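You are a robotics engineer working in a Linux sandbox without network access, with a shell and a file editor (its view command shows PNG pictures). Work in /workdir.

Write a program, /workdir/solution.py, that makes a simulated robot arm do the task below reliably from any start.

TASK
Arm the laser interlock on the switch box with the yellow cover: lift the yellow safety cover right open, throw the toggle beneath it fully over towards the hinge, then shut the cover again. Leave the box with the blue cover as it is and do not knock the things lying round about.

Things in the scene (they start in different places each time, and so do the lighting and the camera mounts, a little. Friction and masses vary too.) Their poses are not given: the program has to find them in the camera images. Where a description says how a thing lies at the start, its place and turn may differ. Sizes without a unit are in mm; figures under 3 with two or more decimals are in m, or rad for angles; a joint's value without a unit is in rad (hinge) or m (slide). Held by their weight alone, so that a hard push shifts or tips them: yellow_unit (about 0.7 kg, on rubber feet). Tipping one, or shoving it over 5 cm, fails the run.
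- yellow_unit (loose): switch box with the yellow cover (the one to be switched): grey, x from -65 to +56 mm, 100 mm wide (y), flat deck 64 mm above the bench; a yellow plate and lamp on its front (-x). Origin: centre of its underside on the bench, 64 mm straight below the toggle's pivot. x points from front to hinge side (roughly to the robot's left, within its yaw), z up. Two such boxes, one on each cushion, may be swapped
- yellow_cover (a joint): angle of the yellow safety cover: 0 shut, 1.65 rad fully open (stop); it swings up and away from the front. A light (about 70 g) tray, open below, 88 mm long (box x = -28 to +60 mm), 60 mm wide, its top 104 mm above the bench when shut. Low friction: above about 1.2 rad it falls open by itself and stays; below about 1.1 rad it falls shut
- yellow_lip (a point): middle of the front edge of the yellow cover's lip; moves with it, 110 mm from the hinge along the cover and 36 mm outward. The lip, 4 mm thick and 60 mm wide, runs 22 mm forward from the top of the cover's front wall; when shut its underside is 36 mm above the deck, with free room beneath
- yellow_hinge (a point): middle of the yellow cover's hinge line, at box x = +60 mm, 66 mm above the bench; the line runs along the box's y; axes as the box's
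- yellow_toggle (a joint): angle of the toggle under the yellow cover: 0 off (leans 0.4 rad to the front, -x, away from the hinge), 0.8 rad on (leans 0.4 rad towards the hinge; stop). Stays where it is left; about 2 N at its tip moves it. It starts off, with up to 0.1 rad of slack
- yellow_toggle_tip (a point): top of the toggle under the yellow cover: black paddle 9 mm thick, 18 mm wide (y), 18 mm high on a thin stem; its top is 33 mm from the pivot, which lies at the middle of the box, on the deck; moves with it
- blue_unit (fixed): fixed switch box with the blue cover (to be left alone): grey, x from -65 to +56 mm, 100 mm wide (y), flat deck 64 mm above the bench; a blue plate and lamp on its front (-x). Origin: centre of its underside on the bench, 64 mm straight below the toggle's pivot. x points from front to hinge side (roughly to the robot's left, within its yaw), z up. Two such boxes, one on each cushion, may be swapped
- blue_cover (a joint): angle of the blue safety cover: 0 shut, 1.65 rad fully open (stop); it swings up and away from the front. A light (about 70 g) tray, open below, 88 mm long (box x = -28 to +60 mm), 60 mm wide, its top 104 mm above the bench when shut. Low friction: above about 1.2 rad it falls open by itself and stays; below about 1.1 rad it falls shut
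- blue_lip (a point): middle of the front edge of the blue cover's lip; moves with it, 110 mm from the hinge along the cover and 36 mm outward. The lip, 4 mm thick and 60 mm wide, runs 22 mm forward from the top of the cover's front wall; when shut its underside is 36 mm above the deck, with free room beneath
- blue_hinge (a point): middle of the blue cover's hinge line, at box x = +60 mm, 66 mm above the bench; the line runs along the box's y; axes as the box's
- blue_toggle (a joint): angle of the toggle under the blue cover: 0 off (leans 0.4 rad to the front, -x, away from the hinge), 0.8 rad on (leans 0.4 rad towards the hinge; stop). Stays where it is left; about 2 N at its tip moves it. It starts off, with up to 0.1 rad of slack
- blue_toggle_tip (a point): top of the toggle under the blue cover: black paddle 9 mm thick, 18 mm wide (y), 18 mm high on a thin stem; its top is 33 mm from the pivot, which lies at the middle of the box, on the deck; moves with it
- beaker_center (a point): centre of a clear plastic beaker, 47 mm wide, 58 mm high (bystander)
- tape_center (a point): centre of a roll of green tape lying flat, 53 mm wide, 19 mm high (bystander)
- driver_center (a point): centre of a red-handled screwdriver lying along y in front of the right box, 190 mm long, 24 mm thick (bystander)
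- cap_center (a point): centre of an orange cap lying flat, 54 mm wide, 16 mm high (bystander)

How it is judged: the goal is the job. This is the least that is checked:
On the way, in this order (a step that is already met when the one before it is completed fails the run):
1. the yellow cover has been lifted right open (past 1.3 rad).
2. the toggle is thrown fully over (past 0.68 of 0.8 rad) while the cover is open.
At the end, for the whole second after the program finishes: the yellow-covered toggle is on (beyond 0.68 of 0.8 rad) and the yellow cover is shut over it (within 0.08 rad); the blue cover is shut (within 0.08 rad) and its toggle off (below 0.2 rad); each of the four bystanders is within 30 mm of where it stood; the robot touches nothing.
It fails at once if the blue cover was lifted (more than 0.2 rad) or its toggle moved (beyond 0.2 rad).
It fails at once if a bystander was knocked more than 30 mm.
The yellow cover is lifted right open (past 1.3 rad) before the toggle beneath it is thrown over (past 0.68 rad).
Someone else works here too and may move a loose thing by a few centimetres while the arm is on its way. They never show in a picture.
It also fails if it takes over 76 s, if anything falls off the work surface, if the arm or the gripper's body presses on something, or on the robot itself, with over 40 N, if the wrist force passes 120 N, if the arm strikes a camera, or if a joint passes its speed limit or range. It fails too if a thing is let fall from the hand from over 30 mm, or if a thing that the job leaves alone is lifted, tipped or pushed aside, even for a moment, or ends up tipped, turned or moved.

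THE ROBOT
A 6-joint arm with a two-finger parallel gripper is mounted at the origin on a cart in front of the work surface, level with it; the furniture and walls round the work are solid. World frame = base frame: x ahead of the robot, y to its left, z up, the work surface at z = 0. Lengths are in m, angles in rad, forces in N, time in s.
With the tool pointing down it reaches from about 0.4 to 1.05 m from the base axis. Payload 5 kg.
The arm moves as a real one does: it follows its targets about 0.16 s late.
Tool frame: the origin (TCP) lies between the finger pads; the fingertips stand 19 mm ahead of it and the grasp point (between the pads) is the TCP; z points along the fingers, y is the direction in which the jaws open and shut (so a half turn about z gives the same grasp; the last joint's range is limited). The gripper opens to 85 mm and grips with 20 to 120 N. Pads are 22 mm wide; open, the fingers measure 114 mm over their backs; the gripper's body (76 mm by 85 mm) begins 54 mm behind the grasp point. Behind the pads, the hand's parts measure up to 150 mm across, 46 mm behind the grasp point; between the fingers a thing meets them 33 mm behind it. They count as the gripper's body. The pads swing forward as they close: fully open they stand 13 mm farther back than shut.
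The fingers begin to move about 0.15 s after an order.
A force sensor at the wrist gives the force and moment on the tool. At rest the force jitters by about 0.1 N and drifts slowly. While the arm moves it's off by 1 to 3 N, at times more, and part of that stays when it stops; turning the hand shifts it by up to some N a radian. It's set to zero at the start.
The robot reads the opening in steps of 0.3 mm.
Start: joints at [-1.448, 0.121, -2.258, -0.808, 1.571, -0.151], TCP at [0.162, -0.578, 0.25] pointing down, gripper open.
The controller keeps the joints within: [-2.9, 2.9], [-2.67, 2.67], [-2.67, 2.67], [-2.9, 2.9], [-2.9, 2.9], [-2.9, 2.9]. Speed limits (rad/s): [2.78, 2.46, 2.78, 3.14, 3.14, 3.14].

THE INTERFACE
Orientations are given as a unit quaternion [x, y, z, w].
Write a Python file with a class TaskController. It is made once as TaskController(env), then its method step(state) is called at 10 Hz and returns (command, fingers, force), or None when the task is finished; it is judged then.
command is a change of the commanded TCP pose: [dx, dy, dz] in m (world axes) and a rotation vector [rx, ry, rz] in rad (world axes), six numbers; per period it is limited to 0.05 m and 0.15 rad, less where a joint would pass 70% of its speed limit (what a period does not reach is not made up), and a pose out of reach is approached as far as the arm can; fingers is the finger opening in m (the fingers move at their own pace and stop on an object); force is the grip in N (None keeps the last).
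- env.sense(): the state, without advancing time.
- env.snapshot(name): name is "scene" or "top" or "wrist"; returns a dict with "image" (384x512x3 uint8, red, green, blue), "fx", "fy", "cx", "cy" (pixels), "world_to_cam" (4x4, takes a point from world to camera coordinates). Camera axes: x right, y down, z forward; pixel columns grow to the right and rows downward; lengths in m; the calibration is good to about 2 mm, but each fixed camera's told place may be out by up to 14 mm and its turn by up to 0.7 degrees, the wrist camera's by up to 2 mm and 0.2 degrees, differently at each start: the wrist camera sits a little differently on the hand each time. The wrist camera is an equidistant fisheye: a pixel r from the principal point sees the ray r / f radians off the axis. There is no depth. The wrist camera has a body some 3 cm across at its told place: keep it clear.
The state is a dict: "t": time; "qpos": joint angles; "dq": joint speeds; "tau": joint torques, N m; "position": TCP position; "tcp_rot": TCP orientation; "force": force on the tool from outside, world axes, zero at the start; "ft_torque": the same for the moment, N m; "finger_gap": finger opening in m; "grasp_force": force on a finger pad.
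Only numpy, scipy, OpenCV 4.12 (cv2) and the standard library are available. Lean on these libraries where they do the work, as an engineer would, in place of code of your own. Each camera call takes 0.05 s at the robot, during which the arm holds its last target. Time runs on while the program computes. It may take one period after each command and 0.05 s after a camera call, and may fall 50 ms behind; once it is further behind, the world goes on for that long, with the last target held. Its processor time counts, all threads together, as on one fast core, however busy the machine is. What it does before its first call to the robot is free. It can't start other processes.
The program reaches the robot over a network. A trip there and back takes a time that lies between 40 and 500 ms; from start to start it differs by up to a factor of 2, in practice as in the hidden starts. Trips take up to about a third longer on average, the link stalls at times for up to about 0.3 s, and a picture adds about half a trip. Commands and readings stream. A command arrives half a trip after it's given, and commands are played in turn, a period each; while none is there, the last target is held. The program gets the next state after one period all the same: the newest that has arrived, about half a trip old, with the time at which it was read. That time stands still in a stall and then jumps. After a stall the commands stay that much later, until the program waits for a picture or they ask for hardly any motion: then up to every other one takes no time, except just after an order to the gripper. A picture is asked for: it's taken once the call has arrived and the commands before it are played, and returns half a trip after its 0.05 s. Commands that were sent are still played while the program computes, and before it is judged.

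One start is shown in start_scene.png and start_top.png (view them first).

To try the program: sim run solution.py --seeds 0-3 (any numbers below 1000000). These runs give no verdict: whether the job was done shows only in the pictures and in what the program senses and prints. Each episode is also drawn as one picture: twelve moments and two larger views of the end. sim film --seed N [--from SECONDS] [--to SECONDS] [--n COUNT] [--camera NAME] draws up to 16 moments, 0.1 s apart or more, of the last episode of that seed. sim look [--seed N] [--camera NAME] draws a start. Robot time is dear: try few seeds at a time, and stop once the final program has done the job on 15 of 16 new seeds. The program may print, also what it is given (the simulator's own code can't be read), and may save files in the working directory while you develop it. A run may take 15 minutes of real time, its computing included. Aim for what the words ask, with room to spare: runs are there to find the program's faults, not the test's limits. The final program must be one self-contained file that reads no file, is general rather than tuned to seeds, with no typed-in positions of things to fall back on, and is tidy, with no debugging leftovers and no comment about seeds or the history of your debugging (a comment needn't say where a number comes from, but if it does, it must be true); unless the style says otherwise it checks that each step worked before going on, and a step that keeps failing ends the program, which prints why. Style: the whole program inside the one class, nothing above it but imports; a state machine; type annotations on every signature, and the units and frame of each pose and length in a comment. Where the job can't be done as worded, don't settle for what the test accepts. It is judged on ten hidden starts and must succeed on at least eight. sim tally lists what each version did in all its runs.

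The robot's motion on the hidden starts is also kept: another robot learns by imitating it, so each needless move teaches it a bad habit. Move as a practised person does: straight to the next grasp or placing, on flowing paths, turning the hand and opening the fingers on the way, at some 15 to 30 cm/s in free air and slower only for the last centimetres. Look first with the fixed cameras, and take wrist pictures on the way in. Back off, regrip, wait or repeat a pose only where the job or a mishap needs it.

View /workdir/start_scene.png

View /workdir/start_top.png

```bash
cd /workdir; ls -la; sim --help; sim run --help; sim film --help; sim look --help; python3 -V; nproc
```

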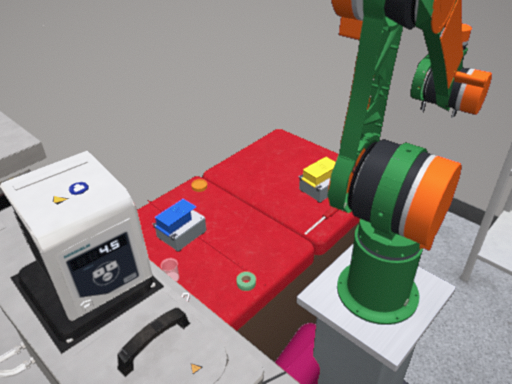

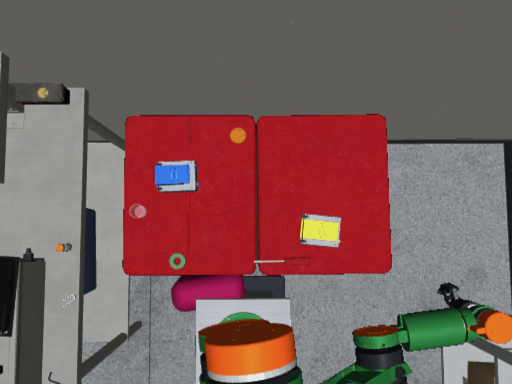

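```text
total 540
drwxr-xr-x  3 agent agent   4096 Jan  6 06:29 .
drwxr-xr-x 23 root  root    4096 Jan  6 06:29 ..
drwxr-xr-x  2 agent agent   4096 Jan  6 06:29 pics
-rw-r--r--  1 agent agent 292740 Jan  1  1970 start_scene.png
-rw-r--r--  1 agent agent 242849 Jan  1  1970 start_top.png
usage: sim [-h] {run,look,film,tally} ...

positional arguments:
  {run,look,film,tally}

options:
  -h, --help            show this help message and exit
usage: sim run [-h] [--seeds SEEDS] [--film] program

positional arguments:
  program

options:
  -h, --help     show this help message and exit
  --seeds SEEDS
  --film
usage: sim film [-h] [--seed SEED] [--from START] [--to STOP] [--n N]
                [--camera CAMERA]

options:
  -h, --help       show this help message and exit
  --seed SEED
  --from START
  --to STOP
  --n N
  --camera CAMERA
usage: sim look [-h] [--seed SEED] [--camera CAMERA]

options:
  -h, --help       show this help message and exit
  --seed SEED
  --camera CAMERA
Python 3.13.15
4
```

```bash
cd /workdir; for s in 1 2 3; do sim look --seed $s; done; sim look --seed 1 --camera wrist; ls pics; python3 -c "import matplotlib, PIL"; pip list 2>/dev/null
```

```text
picture: /workdir/pics/look_1.png
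picture: /workdir/pics/look_2.png
picture: /workdir/pics/look_3.png
picture: /workdir/pics/look_4.png
look_1.png
look_2.png
look_3.png
look_4.png
Traceback (most recent call last):
  File "<string>", line 1, in <module>
    import matplotlib, PIL
ModuleNotFoundError: No module named 'matplotlib'
```

```bash
cd /workdir; python3 -c "
import cv2,numpy as np
im=[cv2.imread(f'pics/look_{i}.png') for i in range(1,5)]
print([i.shape for i in im])
"
```

View /workdir/pics/look_1.png

View /workdir/pics/look_2.png

View /workdir/pics/look_4.png

```text
[(384, 512, 3), (384, 512, 3), (384, 512, 3), (384, 512, 3)]
```

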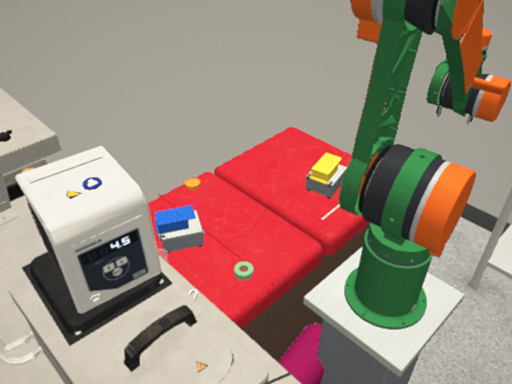

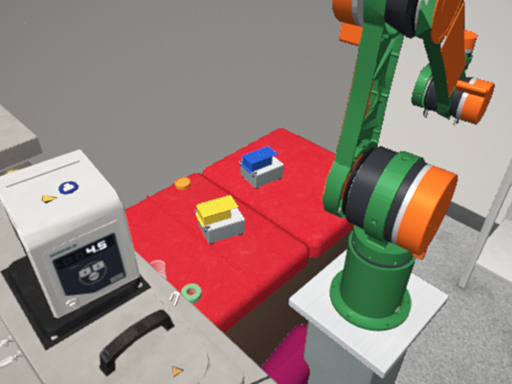

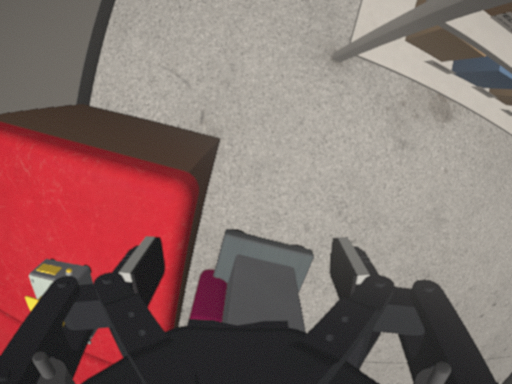

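```bash
cd /workdir; mkdir -p dev; cat > dev/probe0.py <<'E'
import numpy as np, pickle, time, os
class TaskController:
    def __init__(s, env):
        s.env=env
    def step(s, st):
        d={'st':st}
        for n in ['top','scene','wrist']:
            d[n]=s.env.snapshot(n); print(n, s.env.sense()['t'])
        k=len([f for f in os.listdir('/workdir/dev') if f.startswith('p0_')])
        pickle.dump(d,open(f'/workdir/dev/p0_{k}.pkl','wb'))
        np.set_printoptions(precision=4,suppress=True)
        if k==0: print(st)
        for n in ['top','scene','wrist']:
            print(n,{a:b for a,b in d[n].items() if a not in('image','world_to_cam')}); print(np.linalg.inv(d[n]['world_to_cam']))
        return None
E
sim run dev/probe0.py --seeds 0-3; ls dev pics
```

```text
seed 0: ran (2.33 s)
  peaks (forces smoothed over 0.04 s; joint_speed as a share of its limit): {'wrist_N': 0.02, 'joint_speed': 0.0}
  printed:
    top 0.2417
    scene 0.6
    wrist 0.9083
    top {'fx': 452.1527261143262, 'fy': 452.1527261143262, 'cx': 254.58657401492684, 'cy': 193.26614040129851}
    [[-0.003  -0.9955  0.0949  0.3838]
     [-1.      0.0029 -0.0012 -0.0122]
     [ 0.001  -0.0949 -0.9955  1.546 ]
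     [ 0.      0.      0.      1.    ]]
    scene {'fx': 458.65448281892395, 'fy': 458.65448281892395, 'cx': 251.56817223424264, 'cy': 182.4256644912819}
    [[-0.7265 -0.4117  0.5501 -0.335 ]
     [-0.6868  0.4614 -0.5617  0.7829]
     [-0.0225 -0.7859 -0.6179  0.9933]
     [ 0.      0.      0.      1.    ]]
    wrist {'fx': 297.3186396354542, 'fy': 297.3186396354542, 'cx': 259.28640875477, 'cy': 185.78991778580922}
    [[-0.9623 -0.2603 -0.0788  0.1774]
     [-0.2719  0.921   0.2789 -0.6492]
     [-0.0001  0.2898 -0.9571  0.3735]
     [ 0.      0.      0.      1.    ]]
seed 1: ran (2.36 s)
  peaks (forces smoothed over 0.04 s; joint_speed as a share of its limit): {'wrist_N': 0.02, 'joint_speed': 0.0}
  printed:
    top 0.25
    scene 0.5833
    wrist 0.9167
    top {'fx': 452.1527261143262, 'fy': 452.1527261143262, 'cx': 254.58657401492684, 'cy': 193.26614040129851}
    [[-0.019  -0.9971  0.0735  0.3737]
     [-0.9998  0.019  -0.0003 -0.0198]
     [-0.0011 -0.0735 -0.9973  1.5352]
     [ 0.      0.      0.      1.    ]]
    scene {'fx': 458.65448281892395, 'fy': 458.65448281892395, 'cx': 251.56817223424264, 'cy': 182.4256644912819}
    [[-0.696  -0.4359  0.5706 -0.3154]
     [-0.718   0.4313 -0.5462  0.8037]
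     [-0.008  -0.7899 -0.6132  0.9883]
     [ 0.      0.      0.      1.    ]]
    wrist {'fx': 297.3186396354542, 'fy': 297.3186396354542, 'cx': 259.28640875477, 'cy': 185.78991778580922}
    [[-0.9623 -0.2603 -0.0788  0.1774]
     [-0.2719  0.921   0.2789 -0.6492]
     [-0.0001  0.2898 -0.9571  0.3735]
     [ 0.      0.      0.      1.    ]]
seed 2: ran (2.06 s)
  peaks (forces smoothed over 0.04 s; joint_speed as a share of its limit): {'wrist_N': 0.02, 'joint_speed': 0.0}
  printed:
    top 0.2333
    scene 0.45
    wrist 0.7083
    top {'fx': 452.1527261143262, 'fy': 452.1527261143262, 'cx': 254.58657401492684, 'cy': 193.26614040129851}
    [[-0.0306 -0.9949  0.0963  0.367 ]
     [-0.9995  0.0312  0.0047 -0.0312]
     [-0.0077 -0.0961 -0.9953  1.573 ]
     [ 0.      0.      0.      1.    ]]
    scene {'fx': 458.65448281892395, 'fy': 458.65448281892395, 'cx': 251.56817223424264, 'cy': 182.4256644912819}
    [[-0.7019 -0.4385  0.5613 -0.3422]
     [-0.7123  0.4359 -0.5501  0.7891]
     [-0.0035 -0.7859 -0.6183  0.994 ]
     [ 0.      0.      0.      1.    ]]
    wrist {'fx': 297.3186396354542, 'fy': 297.3186396354542, 'cx': 259.28640875477, 'cy': 185.78991778580922}
    [[-0.9623 -0.2603 -0.0788  0.1774]
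     [-0.2719  0.921   0.2789 -0.6492]
     [-0.0001  0.2898 -0.9571  0.3735]
     [ 0.      0.      0.      1.    ]]
seed 3: ran (2.02 s)
  peaks (forces smoothed over 0.04 s; joint_speed as a share of its limit): {'wrist_N': 0.02, 'joint_speed': 0.0}
  printed:
    top 0.175
    scene 0.3917
    wrist 0.6583
    {'t': 0.0, 'qpos': array([-1.4481,  0.1213, -2.2587, -0.8083,  1.5708, -0.1511]), 'dq': array([-0.0014,  0.0015,  0.0004,  0.0013, -0.0006, -0.0015]), 'tau': array([ -0.    , -40.6364,  31.6906,  -9.9484,   0.0026,  -0.0011]), 'position': array([ 0.1622, -0.5773,  0.2498]), 'tcp_rot': array([ 0.797 , -0.604 , -0.0003, -0.0003]), 'force': array([0., 0., 0.]), 'ft_torque': array([-0.0039,  0.0006,  0.003 ]), 'grasp_force': 0.0, 'finger_gap': 0.085536}
    top {'fx': 452.1527261143262, 'fy': 452.1527261143262, 'cx': 254.58657401492684, 'cy': 193.26614040129851}
    [[-0.0122 -0.9967  0.0801  0.3813]
     [-0.9999  0.012  -0.0025 -0.0311]
     [ 0.0015 -0.0801 -0.9968  1.5662]
     [ 0.      0.      0.      1.    ]]
    scene {'fx': 458.65448281892395, 'fy': 458.65448281892395, 'cx': 251.56817223424264, 'cy': 182.4256644912819}
    [[-0.6867 -0.4538  0.5679 -0.3301]
     [-0.7267  0.4077 -0.553   0.8026]
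     [ 0.0194 -0.7924 -0.6097  0.9988]
     [ 0.      0.      0.      1.    ]]
    wrist {'fx': 297.3186396354542, 'fy': 297.3186396354542, 'cx': 259.28640875477, 'cy': 185.78991778580922}
    [[-0.9623 -0.2603 -0.0788  0.1774]
     [-0.2719  0.921   0.2789 -0.6492]
     [-0.0001  0.2898 -0.9571  0.3735]
     [ 0.      0.      0.      1.    ]]
4 run
dev:
p0_0.pkl
p0_1.pkl
p0_2.pkl
p0_3.pkl
probe0.py

pics:
look_1.png
look_2.png
look_3.png
look_4.png
```

```bash
cd /workdir; cat > dev/v0.py <<'E'
import pickle,cv2,numpy as np
from scipy.spatial.transform import Rotation as R
np.set_printoptions(precision=4,suppress=True)
rows=[]
for k in range(4):
    d=pickle.load(open(f'dev/p0_{k}.pkl','rb'))
    st=d['st']; T=np.eye(4);T[:3,:3]=R.from_quat(st['tcp_rot']).as_matrix();T[:3,3]=st['position']
    print(T); print(np.linalg.inv(T)@np.linalg.inv(d['wrist']['world_to_cam']))
    row=[]
    for n in ['top','scene']:
        im=d[n]['image']; hsv=cv2.cvtColor(im,cv2.COLOR_RGB2HSV)
        m=cv2.inRange(hsv,(22,120,120),(35,255,255))
        _,l,s,c=cv2.connectedComponentsWithStats(m); i=1+np.argmax(s[1:,4]); x,y=c[i].astype(int)
        print(n,s[i],hsv[y,x])
        row.append(cv2.resize(im[y-40:y+40,x-40:x+40,::-1],None,fx=5,fy=5,interpolation=cv2.INTER_CUBIC))
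    rows.append(np.vstack(row))
cv2.imwrite('dev/v.png',np.hstack(rows))
E
python3 dev/v0.py
```

View /workdir/dev/v.png

```text
[[ 0.2704 -0.9628 -0.0001  0.1622]
 [-0.9628 -0.2704  0.0009 -0.5773]
 [-0.0009 -0.0001 -1.      0.2498]
 [ 0.      0.      0.      1.    ]]
[[ 0.0016 -0.9573 -0.2889  0.0732]
 [ 1.      0.0015  0.0006  0.0048]
 [-0.0001 -0.2889  0.9573 -0.1238]
 [ 0.      0.      0.      1.    ]]
top [336 156  38  20 658] [ 25 175 242]
scene [284 127  33  25 465] [ 27 180 251]
[[ 0.2704 -0.9628 -0.0001  0.1622]
 [-0.9628 -0.2704  0.0009 -0.5773]
 [-0.0009 -0.0001 -1.      0.2498]
 [ 0.      0.      0.      1.    ]]
[[ 0.0016 -0.9573 -0.2889  0.0732]
 [ 1.      0.0015  0.0005  0.0047]
 [-0.0001 -0.2889  0.9573 -0.1238]
 [ 0.      0.      0.      1.    ]]
top [302 204  40  27 688] [ 29 175 244]
scene [310 153  31  32 583] [ 29 169 255]
[[ 0.2704 -0.9628 -0.0001  0.1622]
 [-0.9628 -0.2704  0.0009 -0.5773]
 [-0.0009 -0.0001 -1.      0.2498]
 [ 0.      0.      0.      1.    ]]
[[ 0.0016 -0.9573 -0.2889  0.0732]
 [ 1.      0.0015  0.0005  0.0048]
 [-0.0001 -0.2889  0.9573 -0.1238]
 [ 0.      0.      0.      1.    ]]
top [190 188  37  27 606] [ 28 130 249]
scene [196 196  42  31 775] [ 27 181 250]
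[[ 0.2704 -0.9628 -0.0001  0.1622]
 [-0.9627 -0.2704  0.0009 -0.5773]
 [-0.0009 -0.0001 -1.      0.2498]
 [ 0.      0.      0.      1.    ]]
[[ 0.0016 -0.9573 -0.2889  0.0732]
 [ 1.      0.0015  0.0005  0.0047]
 [-0.0001 -0.2889  0.9573 -0.1238]
 [ 0.      0.      0.      1.    ]]
top [168 177  34  20 630] [ 27 176 244]
scene [161 198  41  38 816] [ 28 169 252]
```

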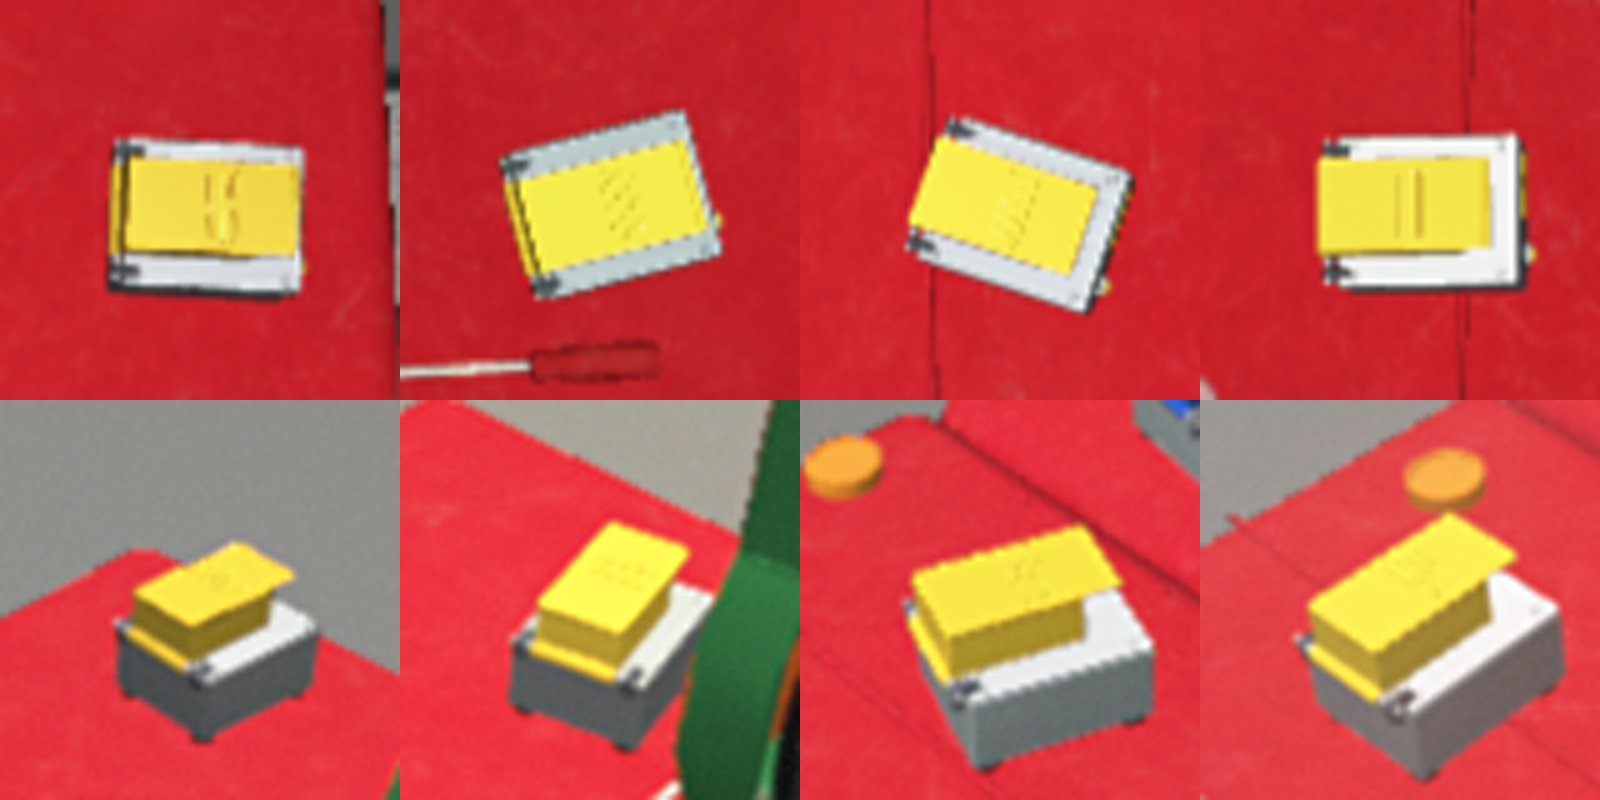

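```bash
cd /workdir; cat > dev/probe1.py <<'E'
import numpy as np, pickle, os, cv2
from scipy.spatial.transform import Rotation as R, Slerp
np.set_printoptions(precision=4,suppress=True,linewidth=200)
class TaskController:
    def __init__(s, env):
        s.env=env; s.g=None; s.log=[]; s.pics=[]
    def step(s, st):
        s.st=st
        if s.g is None: s.g=s.run(); s.p=st['position'].copy(); s.r=R.from_quat(st['tcp_rot'])
        s.log.append((st,s.p.copy(),s.r.as_quat()))
        return next(s.g,None)
    def go(s,p,r,T,bow=0):
        n=int(T*10); p0=s.p.copy(); sl=Slerp([0,1],R.concatenate([s.r,r]))
        for i in range(1,n+1):
            u=i/n; u=u*u*(3-2*u); q=p0+(p-p0)*u+np.array([1,-.3,.6])*bow*4*u*(1-u); rr=sl(u)
            c=np.r_[q-s.p,(rr*s.r.inv()).as_rotvec()]; s.p=q; s.r=rr
            yield c,0.028,20
    def snap(s,n):
        d=s.env.snapshot(n); d['name']=n; d['st']=s.env.sense(); s.pics.append(d); return d
    def run(s):
        d=s.snap('top'); hsv=cv2.cvtColor(d['image'],cv2.COLOR_RGB2HSV)
        m=cv2.inRange(hsv,(22,100,120),(35,255,255))
        _,l,a,c=cv2.connectedComponentsWithStats(m); i=1+np.argmax(a[1:,4]); v,u=np.nonzero(l==i)
        T=np.linalg.inv(d['world_to_cam']); ray=np.c_[(u-d['cx'])/d['fx'],(v-d['cy'])/d['fy'],np.ones(len(u))]@T[:3,:3].T
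        P=T[:3,3]+ray*((.104-T[2,3])/ray[:,2:]); c=P.mean(0); e=np.linalg.eigh(np.cov(P[:,:2].T))[1][:,1]; e*=np.sign(e[1])
        yaw=np.arctan2(e[1],e[0]); B=R.from_euler('z',yaw); o=np.r_[c[:2]-.005*e,0]; print('box',o,yaw)
        s.box=(o,yaw)
        def pose(x,z,f):
            return o+B.apply([x,0,z]), B*R.from_matrix(np.array([[0,-1,0],[-np.cos(f),0,-np.sin(f)],[np.sin(f),0,-np.cos(f)]]).T)
        for k,(x,z,f,T) in enumerate([(-.14,.21,.7,3.6),(-.105,.15,.85,1.),(-.02,.2,.5,1.2)]):
            yield from s.go(*pose(x,z,f),T,.06 if k==0 else 0)
            s.snap('wrist')
            for _ in range(7): yield np.zeros(6),0.028,20
            s.snap('wrist'); print(s.st['t'],s.st['qpos'],s.st['position']-s.p,(R.from_quat(s.st['tcp_rot'])*s.r.inv()).as_rotvec(),s.st['finger_gap'],s.st['force'])
        s.snap('top')
        pickle.dump((s.box,s.log,s.pics),open(f'/workdir/dev/p1_{o[0]:.3f}_{o[1]:.3f}.pkl','wb'))
E
sim run dev/probe1.py --seeds 0-2; ls dev pics
```

```text
seed 0: ran (12.11 s)
  peaks (forces smoothed over 0.04 s; joint_speed as a share of its limit): {'wrist_N': 0.57, 'joint_speed': 0.18}
  printed:
    box [0.5435 0.2069 0.    ] 1.5992732470504267
    4.9333 [-0.2899  0.1029 -2.3692 -0.6446  2.2294 -0.4062] [ 0.     -0.0004  0.0005] [-0.0001 -0.0007 -0.0006] 0.027936 [-0.597  -0.2158  0.054 ]
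    7.3333 [-0.2687  0.3051 -2.3932 -0.8082  2.3725 -0.4334] [ 0.0003 -0.0004  0.001 ] [-0.0004 -0.0016 -0.0008] 0.027936 [-0.6449 -0.2208  0.0464]
    10.0 [-0.0105  0.2189 -2.4225 -1.0505  2.0703 -0.0435] [ 0.0001 -0.0005  0.0004] [-0.0001 -0.0007 -0.0007] 0.027936 [-0.538  -0.4101  0.107 ]
seed 1: ran (12.32 s)
  peaks (forces smoothed over 0.04 s; joint_speed as a share of its limit): {'wrist_N': 0.56, 'joint_speed': 0.2}
  printed:
    box [ 0.401  -0.2358  0.    ] 1.799613966869546
    4.95 [-0.9609  0.3027 -1.813   0.1183  1.8136 -1.2733] [ 0.     -0.0003  0.0005] [ 0.     -0.0007 -0.0006] 0.027936 [0.1798 0.2062 0.1148]
    7.425 [-0.9541  0.409  -1.8202  0.1527  1.8598 -1.3073] [ 0.     -0.0004  0.0005] [-0.0001 -0.0006 -0.0007] 0.027936 [0.101  0.1815 0.0485]
    10.1417 [-0.855   0.0016 -2.2679 -0.2495  1.798  -1.1355] [ 0.     -0.0005  0.0005] [ 0.     -0.0009 -0.0007] 0.027936 [0.2208 0.231  0.1283]
seed 2: ran (11.23 s)
  peaks (forces smoothed over 0.04 s; joint_speed as a share of its limit): {'wrist_N': 0.53, 'joint_speed': 0.22}
  printed:
    box [0.4872 0.1227 0.    ] 1.227382405142401
    4.7333 [-0.5603 -0.2001 -2.6714 -0.7     2.2482 -0.2942] [ 0.0121 -0.0107  0.009 ] [0.0059 0.0111 0.011 ] 0.027936 [ 0.1755 -0.0262  0.3878]
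    7.0167 [-0.5337  0.1525 -2.672  -0.9981  2.3952 -0.3162] [ 0.0218 -0.0176  0.0124] [0.0101 0.0172 0.0224] 0.027936 [ 0.0604 -0.0793  0.2352]
    9.4083 [-0.2202  0.0795 -2.6164 -1.1554  2.0749  0.1234] [ 0.0244 -0.0191  0.0123] [0.0136 0.0263 0.0151] 0.027936 [-0.1052  0.0108  0.0187]
seed 0 drawn, picture: /workdir/pics/film_7_0.png
seed 1 drawn, picture: /workdir/pics/film_7_1.png
seed 2 drawn, picture: /workdir/pics/film_7_2.png
3 run
dev:
p0_0.pkl
p0_1.pkl
p0_2.pkl
p0_3.pkl
p1_0.401_-0.236.pkl
p1_0.487_0.123.pkl
p1_0.543_0.207.pkl
probe0.py
probe1.py
v.png
v0.py

pics:
film_7_0.png
film_7_1.png
film_7_2.png
look_1.png
look_2.png
look_3.png
look_4.png
```

```bash
cd /workdir; cat > dev/v1.py <<'E'
import pickle,cv2,numpy as np,glob
rows=[]
for f in sorted(glob.glob('dev/p1_*.pkl')):
    box,log,pics=pickle.load(open(f,'rb'))
    rows.append(np.hstack([pics[i]['image'][...,::-1] for i in (1,4,6)]))
cv2.imwrite('dev/v.png',np.vstack(rows))
E
python3 dev/v1.py
```

View /workdir/dev/v.png

View /workdir/pics/film_7_2.png

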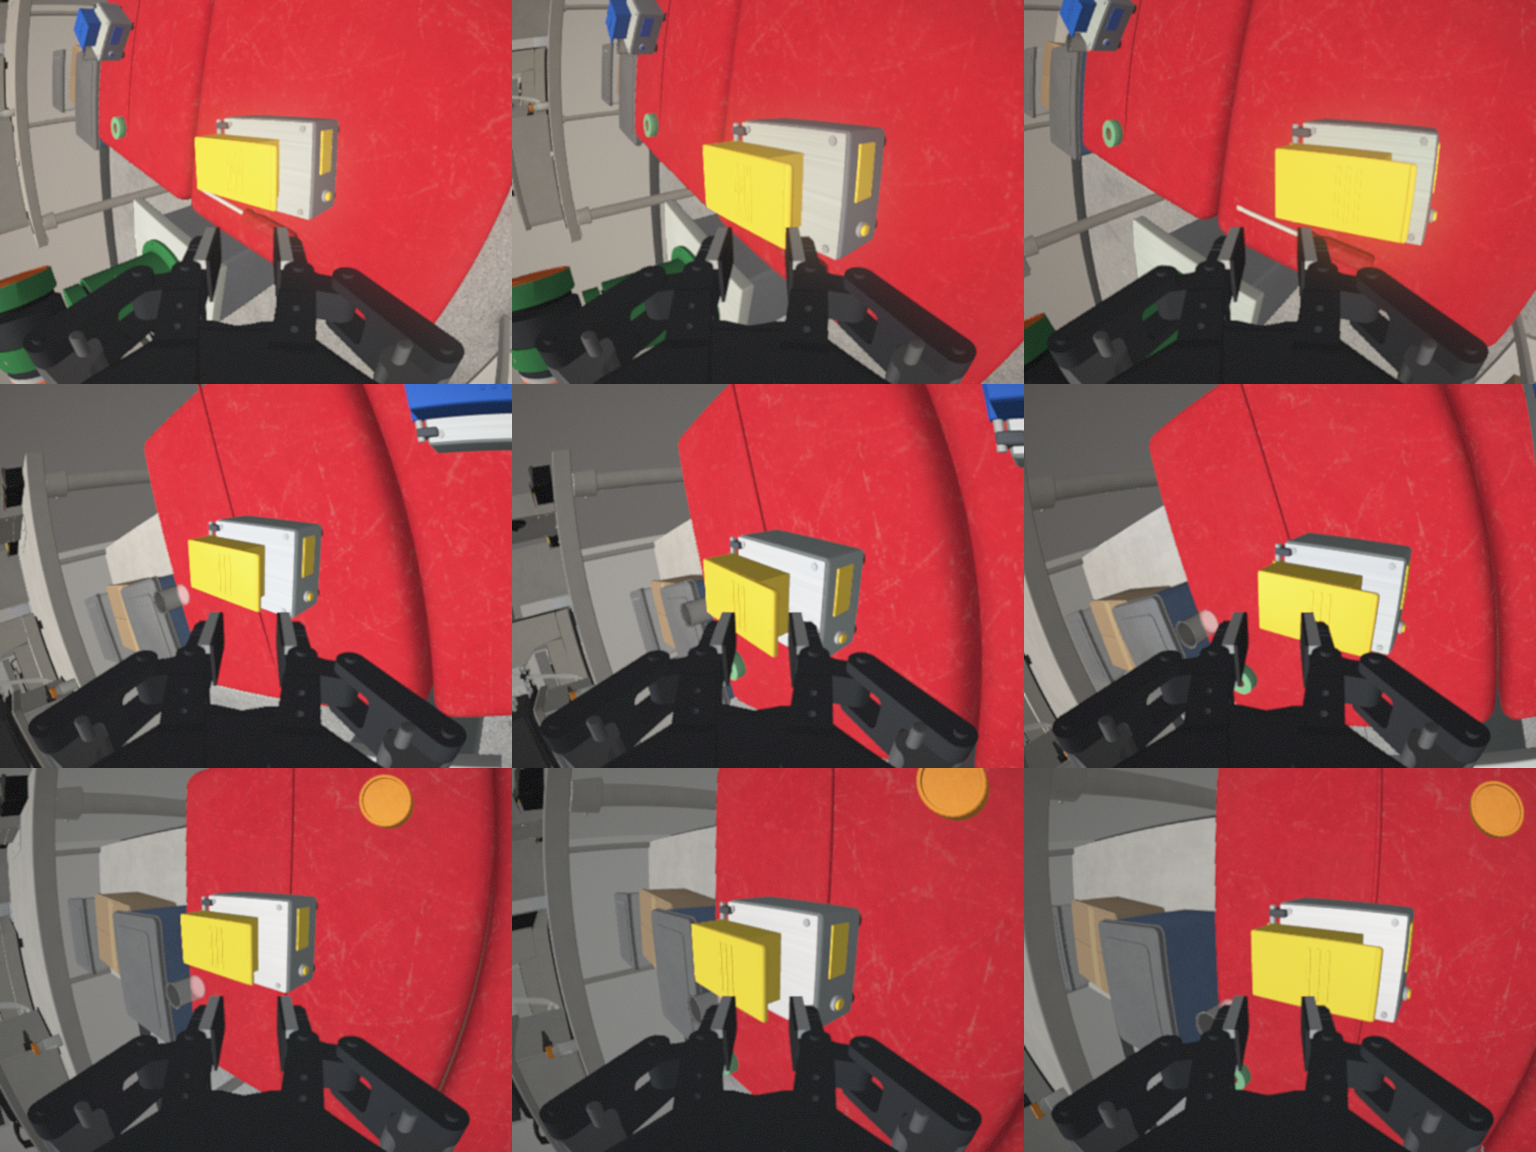

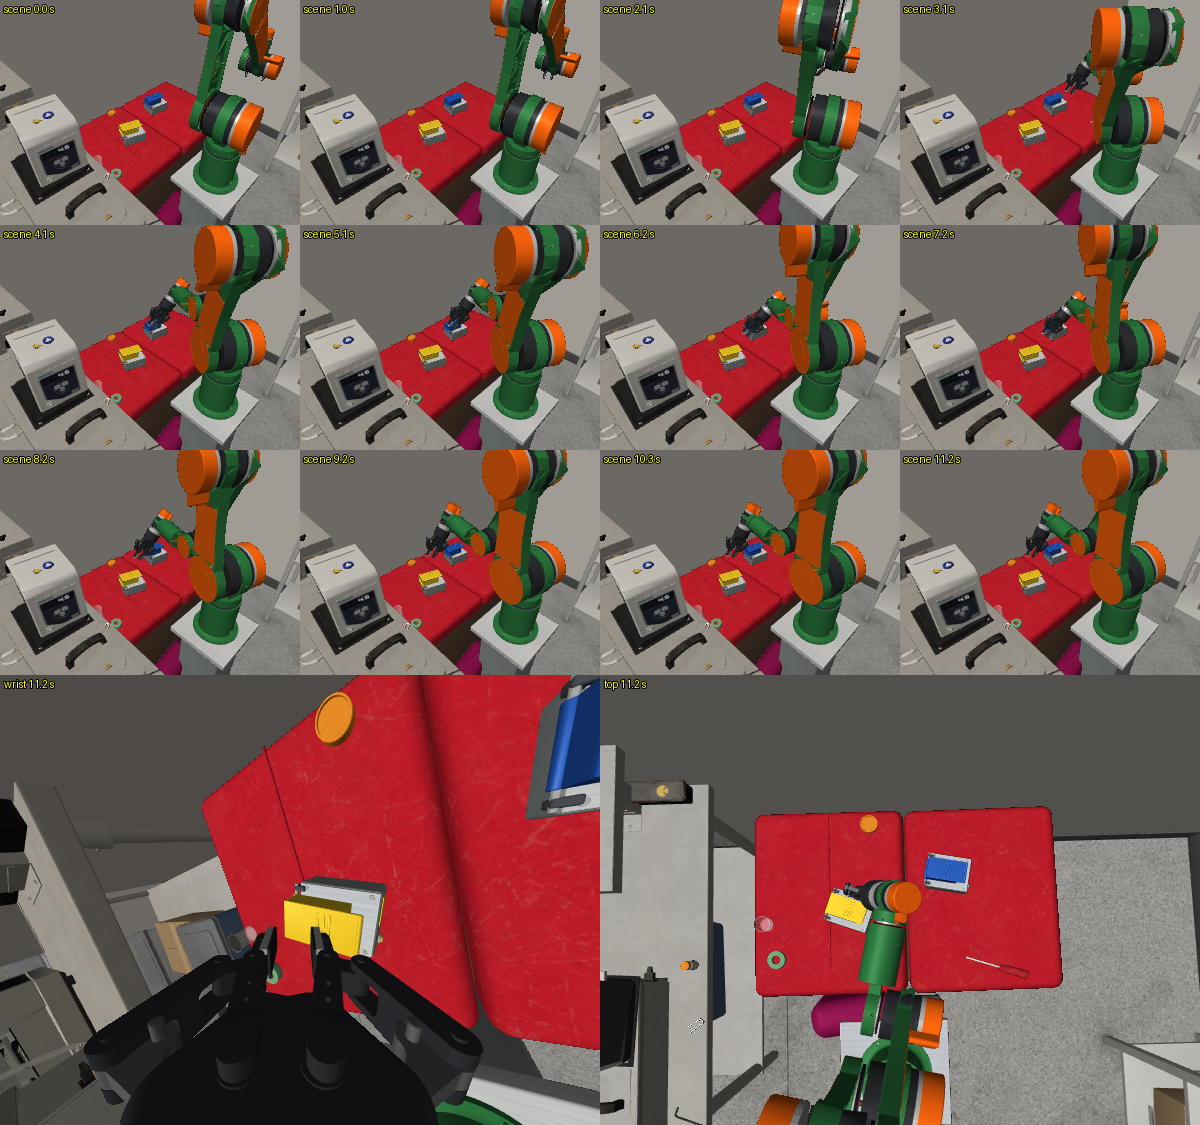

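```bash
cd /workdir; cat > dev/kin.py <<'E'
import pickle,numpy as np,glob,itertools
from scipy.spatial.transform import Rotation as R
from scipy.optimize import least_squares
np.set_printoptions(precision=4,suppress=True,linewidth=200)
Q=[];P=[];RR=[]
for f in sorted(glob.glob('dev/p1_*.pkl')):
    box,log,pics=pickle.load(open(f,'rb'))
    for st,_,_ in log: Q.append(st['qpos']);P.append(st['position']);RR.append(st['tcp_rot'])
Q=np.array(Q);P=np.array(P);RR=R.from_quat(RR)
r=lambda a,q:R.from_euler(a,q)
best=[]
for s,s5,s6,o in itertools.product([1,-1],[1,-1],[1,-1],[0,1,2,3]):
    Rw=r('z',Q[:,0])*r('y',s*(Q[:,1]-Q[:,2]+Q[:,3])+o*np.pi/2)*r('z',s5*Q[:,4])*r('y',s6*Q[:,5])
    E=Rw.inv()*RR; best.append(((E*E[0].inv()).magnitude().max(),s,s5,s6,o,E[0].as_matrix().round(2).tolist()))
best.sort();print(*best[:4],sep='\n')
_,s,s5,s6,o,_=best[0]
R1=r('z',Q[:,0]);R2=R1*r('y',Q[:,1]);R3=R1*r('y',Q[:,1]-Q[:,2]);R4=R1*r('y',Q[:,1]-Q[:,2]+Q[:,3])
A=np.concatenate([R1.as_matrix(),R2.as_matrix()[:,:,[0,2]],R3.as_matrix()[:,:,[0,2]],R4.as_matrix()[:,:,[0,2]],RR.as_matrix()],2).reshape(-1,12)
x=np.linalg.lstsq(A,P.ravel(),rcond=None)[0];print(x,np.abs(A@x-P.ravel()).max())
box,log,pics=pickle.load(open(sorted(glob.glob('dev/p1_*.pkl'))[2],'rb'))
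for st,p,q in log[:60]: print(round(st['t'],3),st['position'],p,st['finger_gap'],st['force'])
for d in pics: print(d['name'],d['st']['t'],np.linalg.inv(d['world_to_cam'])[:3,3],d['st']['position'])
E
python3 dev/kin.py
```

```text
(np.float64(8.120581339769891e-16), 1, 1, -1, 0, [[0.0, -1.0, -0.0], [-0.0, 0.0, -1.0], [1.0, 0.0, -0.0]])
(np.float64(1.6439175459749096e-15), 1, -1, -1, 2, [[-0.0, 1.0, -0.0], [-0.0, -0.0, -1.0], [-1.0, -0.0, 0.0]])
(np.float64(1.1512775904570745), -1, 1, 1, 1, [[0.15, -0.98, -0.15], [-0.99, -0.15, 0.0], [-0.02, 0.15, -0.99]])
(np.float64(1.1512775904570747), -1, -1, 1, 3, [[-0.15, 0.98, 0.15], [-0.99, -0.15, 0.0], [0.02, -0.15, 0.99]])
[ 0.      0.0903  0.3491 -0.      0.4156 -0.      0.4133 -0.      0.2575 -0.      0.      0.2125] 1.1657341758564144e-15
0.0 [ 0.1622 -0.5773  0.2498] [ 0.1622 -0.5773  0.2498] 0.085536 [0. 0. 0.]
0.325 [ 0.1622 -0.5773  0.2498] [ 0.1636 -0.576   0.25  ] 0.085536 [-0.032   0.1303  0.0113]
0.425 [ 0.1622 -0.5773  0.2498] [ 0.1677 -0.5722  0.2507] 0.085536 [-0.0524  0.0326  0.0051]
0.533 [ 0.1622 -0.5773  0.2498] [ 0.1744 -0.566   0.2518] 0.085536 [-0.0864  0.1388  0.0461]
0.633 [ 0.1624 -0.5772  0.2499] [ 0.1833 -0.5576  0.2532] 0.08208 [-0.2907 -0.0573 -0.3022]
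0.717 [ 0.1643 -0.5758  0.2502] [ 0.1944 -0.5471  0.2549] 0.07084800000000001 [-0.6048 -0.4122 -0.1374]
0.85 [ 0.1712 -0.5694  0.2511] [ 0.2072 -0.5345  0.2567] 0.051552 [-0.2798 -0.725  -0.0383]
0.925 [ 0.177  -0.5639  0.2523] [ 0.2216 -0.5201  0.2587] 0.040032 [-0.3235 -0.2988 -0.6541]
1.008 [ 0.1845 -0.5569  0.254 ] [ 0.2373 -0.504   0.2607] 0.028512 [-0.0318 -0.018  -0.3549]
1.15 [ 0.2005 -0.5417  0.2566] [ 0.254  -0.4861  0.2626] 0.027936 [-0.0316 -0.213  -0.1077]
1.25 [ 0.214  -0.5284  0.2583] [ 0.2716 -0.4668  0.2643] 0.027936 [-0.5579 -0.1374 -0.0497]
1.325 [ 0.2251 -0.5172  0.2598] [ 0.2897 -0.4461  0.2659] 0.027936 [-0.8614 -0.1287 -0.2753]
1.442 [ 0.2437 -0.4979  0.2622] [ 0.3082 -0.4241  0.2671] 0.027936 [-0.2998 -0.8376 -0.2361]
1.517 [ 0.2564 -0.4844  0.2637] [ 0.3267 -0.401   0.268 ] 0.027936 [-0.0173  0.5027 -0.1418]
1.642 [ 0.2784 -0.46    0.266 ] [ 0.3452 -0.3769  0.2686] 0.027936 [ 0.0585 -0.0901  1.1659]
1.717 [ 0.2921 -0.4443  0.2672] [ 0.3634 -0.3519  0.2686] 0.027936 [ 0.0977  0.8333 -0.0296]
1.842 [ 0.3151 -0.4166  0.2689] [ 0.3812 -0.3261  0.2682] 0.027936 [-0.1413 -0.1372 -0.1114]
1.958 [ 0.336 -0.39   0.27 ] [ 0.3984 -0.2999  0.2673] 0.027936 [ 0.6394 -0.3416 -0.0889]
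2.033 [ 0.3477 -0.3746  0.2705] [ 0.4148 -0.2732  0.2659] 0.027936 [0.2413 0.0185 0.3987]
2.142 [ 0.3657 -0.3497  0.2702] [ 0.4304 -0.2462  0.264 ] 0.027936 [-0.9824  0.3241  0.2861]
2.25 [ 0.3846 -0.3221  0.2696] [ 0.4451 -0.2192  0.2616] 0.027936 [-0.0459 -0.1444  0.683 ]
2.342 [ 0.4003 -0.2979  0.2689] [ 0.4589 -0.1923  0.2588] 0.027936 [-0.0023  0.5244  0.1603]
2.417 [ 0.4126 -0.2779  0.268 ] [ 0.4715 -0.1656  0.2555] 0.027936 [-0.1371  0.0587  0.0833]
2.55 [ 0.4335 -0.2421  0.2659] [ 0.4831 -0.1394  0.2519] 0.027936 [-0.492  -0.1445  0.075 ]
2.625 [ 0.4444 -0.2219  0.2645] [ 0.4937 -0.1139  0.248 ] 0.027936 [-0.0947 -0.5742  0.2498]
2.742 [ 0.4602 -0.1902  0.261 ] [ 0.5031 -0.0892  0.2438] 0.027936 [-0.0724  0.753  -0.8857]
2.842 [ 0.4727 -0.1636  0.2577] [ 0.5115 -0.0656  0.2395] 0.027936 [-0.4262 -0.2945  0.278 ]
2.9 [ 0.4795 -0.1483  0.2555] [ 0.5189 -0.0432  0.2352] 0.027936 [-0.0152 -0.6468  0.4367]
3.05 [ 0.4953 -0.1099  0.2496] [ 0.5253 -0.0223  0.2309] 0.027936 [-0.5726 -0.8153  0.7955]
3.117 [ 0.5016 -0.0934  0.2468] [ 0.5308 -0.003   0.2267] 0.027936 [-0.0609 -0.1237 -0.1797]
3.2 [ 0.5087 -0.0735  0.2433] [0.5354 0.0143 0.2228] 0.027936 [-0.7738 -0.5501  0.0828]
3.342 [ 0.519  -0.0414  0.2368] [0.5392 0.0296 0.2193] 0.027936 [-0.331  -0.7824 -0.1682]
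3.433 [ 0.5243 -0.022   0.2322] [0.5422 0.0425 0.2161] 0.027936 [-0.5606 -0.0445  0.7692]
3.558 [0.5301 0.0021 0.2262] [0.5445 0.0529 0.2136] 0.027936 [-0.1731 -0.9138 -0.2601]
3.65 [0.5342 0.0175 0.2226] [0.5462 0.0606 0.2116] 0.027936 [-1.0232 -0.0214 -0.2551]
3.733 [0.5379 0.0296 0.2199] [0.5471 0.0654 0.2104] 0.027936 [-0.5514 -0.0838  0.139 ]
3.85 [0.542  0.0437 0.2162] [0.5475 0.067  0.21  ] 0.027936 [-0.1197 -0.1257  0.2383]
4.3 [0.5474 0.066  0.2108] [0.5475 0.067  0.21  ] 0.027936 [-0.5133 -0.2674  0.2049]
4.442 [0.5476 0.0661 0.2109] [0.5475 0.067  0.21  ] 0.027936 [-0.5351 -0.3634  0.0143]
4.533 [0.5476 0.0661 0.211 ] [0.5475 0.067  0.21  ] 0.027936 [-0.6653 -0.236  -0.1926]
4.642 [0.5477 0.0663 0.211 ] [0.5475 0.067  0.21  ] 0.027936 [-0.4761 -0.4367  0.1029]
4.733 [0.5476 0.0665 0.2108] [0.5475 0.067  0.21  ] 0.027936 [-0.5212 -0.4572  0.0726]
4.833 [0.5475 0.0666 0.2106] [0.5475 0.067  0.21  ] 0.027936 [-0.6677 -0.3975  0.0664]
4.933 [0.5475 0.0666 0.2105] [0.5475 0.067  0.21  ] 0.027936 [-0.597  -0.2158  0.054 ]
5.408 [0.5475 0.0667 0.2105] [0.5474 0.068  0.2083] 0.027936 [-0.6205 -0.2471  0.0782]
5.508 [0.5475 0.0667 0.2105] [0.5474 0.0706 0.2038] 0.027936 [-0.6588 -0.3228  0.1659]
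5.567 [0.5475 0.0667 0.2105] [0.5473 0.0745 0.197 ] 0.027936 [-0.7382 -0.5018  0.1236]
5.692 [0.5482 0.0672 0.2103] [0.5471 0.0793 0.1889] 0.027936 [-0.6724 -0.4658  0.4696]
5.808 [0.5495 0.0692 0.208 ] [0.547  0.0845 0.18  ] 0.027936 [-0.2476 -0.2649  0.8297]
5.9 [0.5491 0.0724 0.2022] [0.5468 0.0897 0.1711] 0.027936 [-0.5151 -1.0111  1.0727]
5.983 [0.5479 0.0762 0.1945] [0.5467 0.0944 0.163 ] 0.027936 [-0.336  -0.0827  0.664 ]
6.083 [0.5467 0.081  0.185 ] [0.5466 0.0983 0.1562] 0.027936 [-0.6001  0.1926 -0.0982]
6.167 [0.5464 0.0848 0.1781] [0.5465 0.101  0.1517] 0.027936 [-1.0681 -0.4822  0.5048]
6.308 [0.5469 0.0913 0.1678] [0.5465 0.102  0.15  ] 0.027936 [-1.0996 -0.6222  0.2598]
6.767 [0.5465 0.1015 0.1505] [0.5465 0.102  0.15  ] 0.027936 [-0.6044 -0.3944  0.1843]
6.867 [0.5468 0.1015 0.1512] [0.5465 0.102  0.15  ] 0.027936 [-0.7047 -0.206   0.2946]
6.95 [0.5469 0.1015 0.1514] [0.5465 0.102  0.15  ] 0.027936 [-0.7211 -0.132   0.2987]
7.058 [0.5469 0.1015 0.1514] [0.5465 0.102  0.15  ] 0.027936 [-0.6079 -0.1516  0.1673]
7.167 [0.547  0.1015 0.1514] [0.5465 0.102  0.15  ] 0.027936 [-0.6663 -0.1325  0.3156]
7.25 [0.5469 0.1015 0.1513] [0.5465 0.102  0.15  ] 0.027936 [-0.7371 -0.1904  0.0409]
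top 0.2417 [ 0.3838 -0.0122  1.546 ] [ 0.1622 -0.5773  0.2498]
wrist 4.2333 [ 0.6214 -0.0196  0.303 ] [0.5472 0.0657 0.2106]
wrist 5.3 [ 0.623  -0.0146  0.3022] [0.5475 0.0667 0.2105]
wrist 6.6583 [0.622  0.0061 0.232 ] [0.5459 0.1013 0.1499]
wrist 7.725 [0.6223 0.0077 0.2286] [0.5464 0.1017 0.1504]
wrist 9.2917 [0.6179 0.12   0.3022] [0.5439 0.1865 0.2003]
wrist 10.3333 [0.619  0.1252 0.3068] [0.5441 0.1866 0.2004]
top 10.7083 [ 0.3838 -0.0122  1.546 ] [0.5441 0.1866 0.2004]
```

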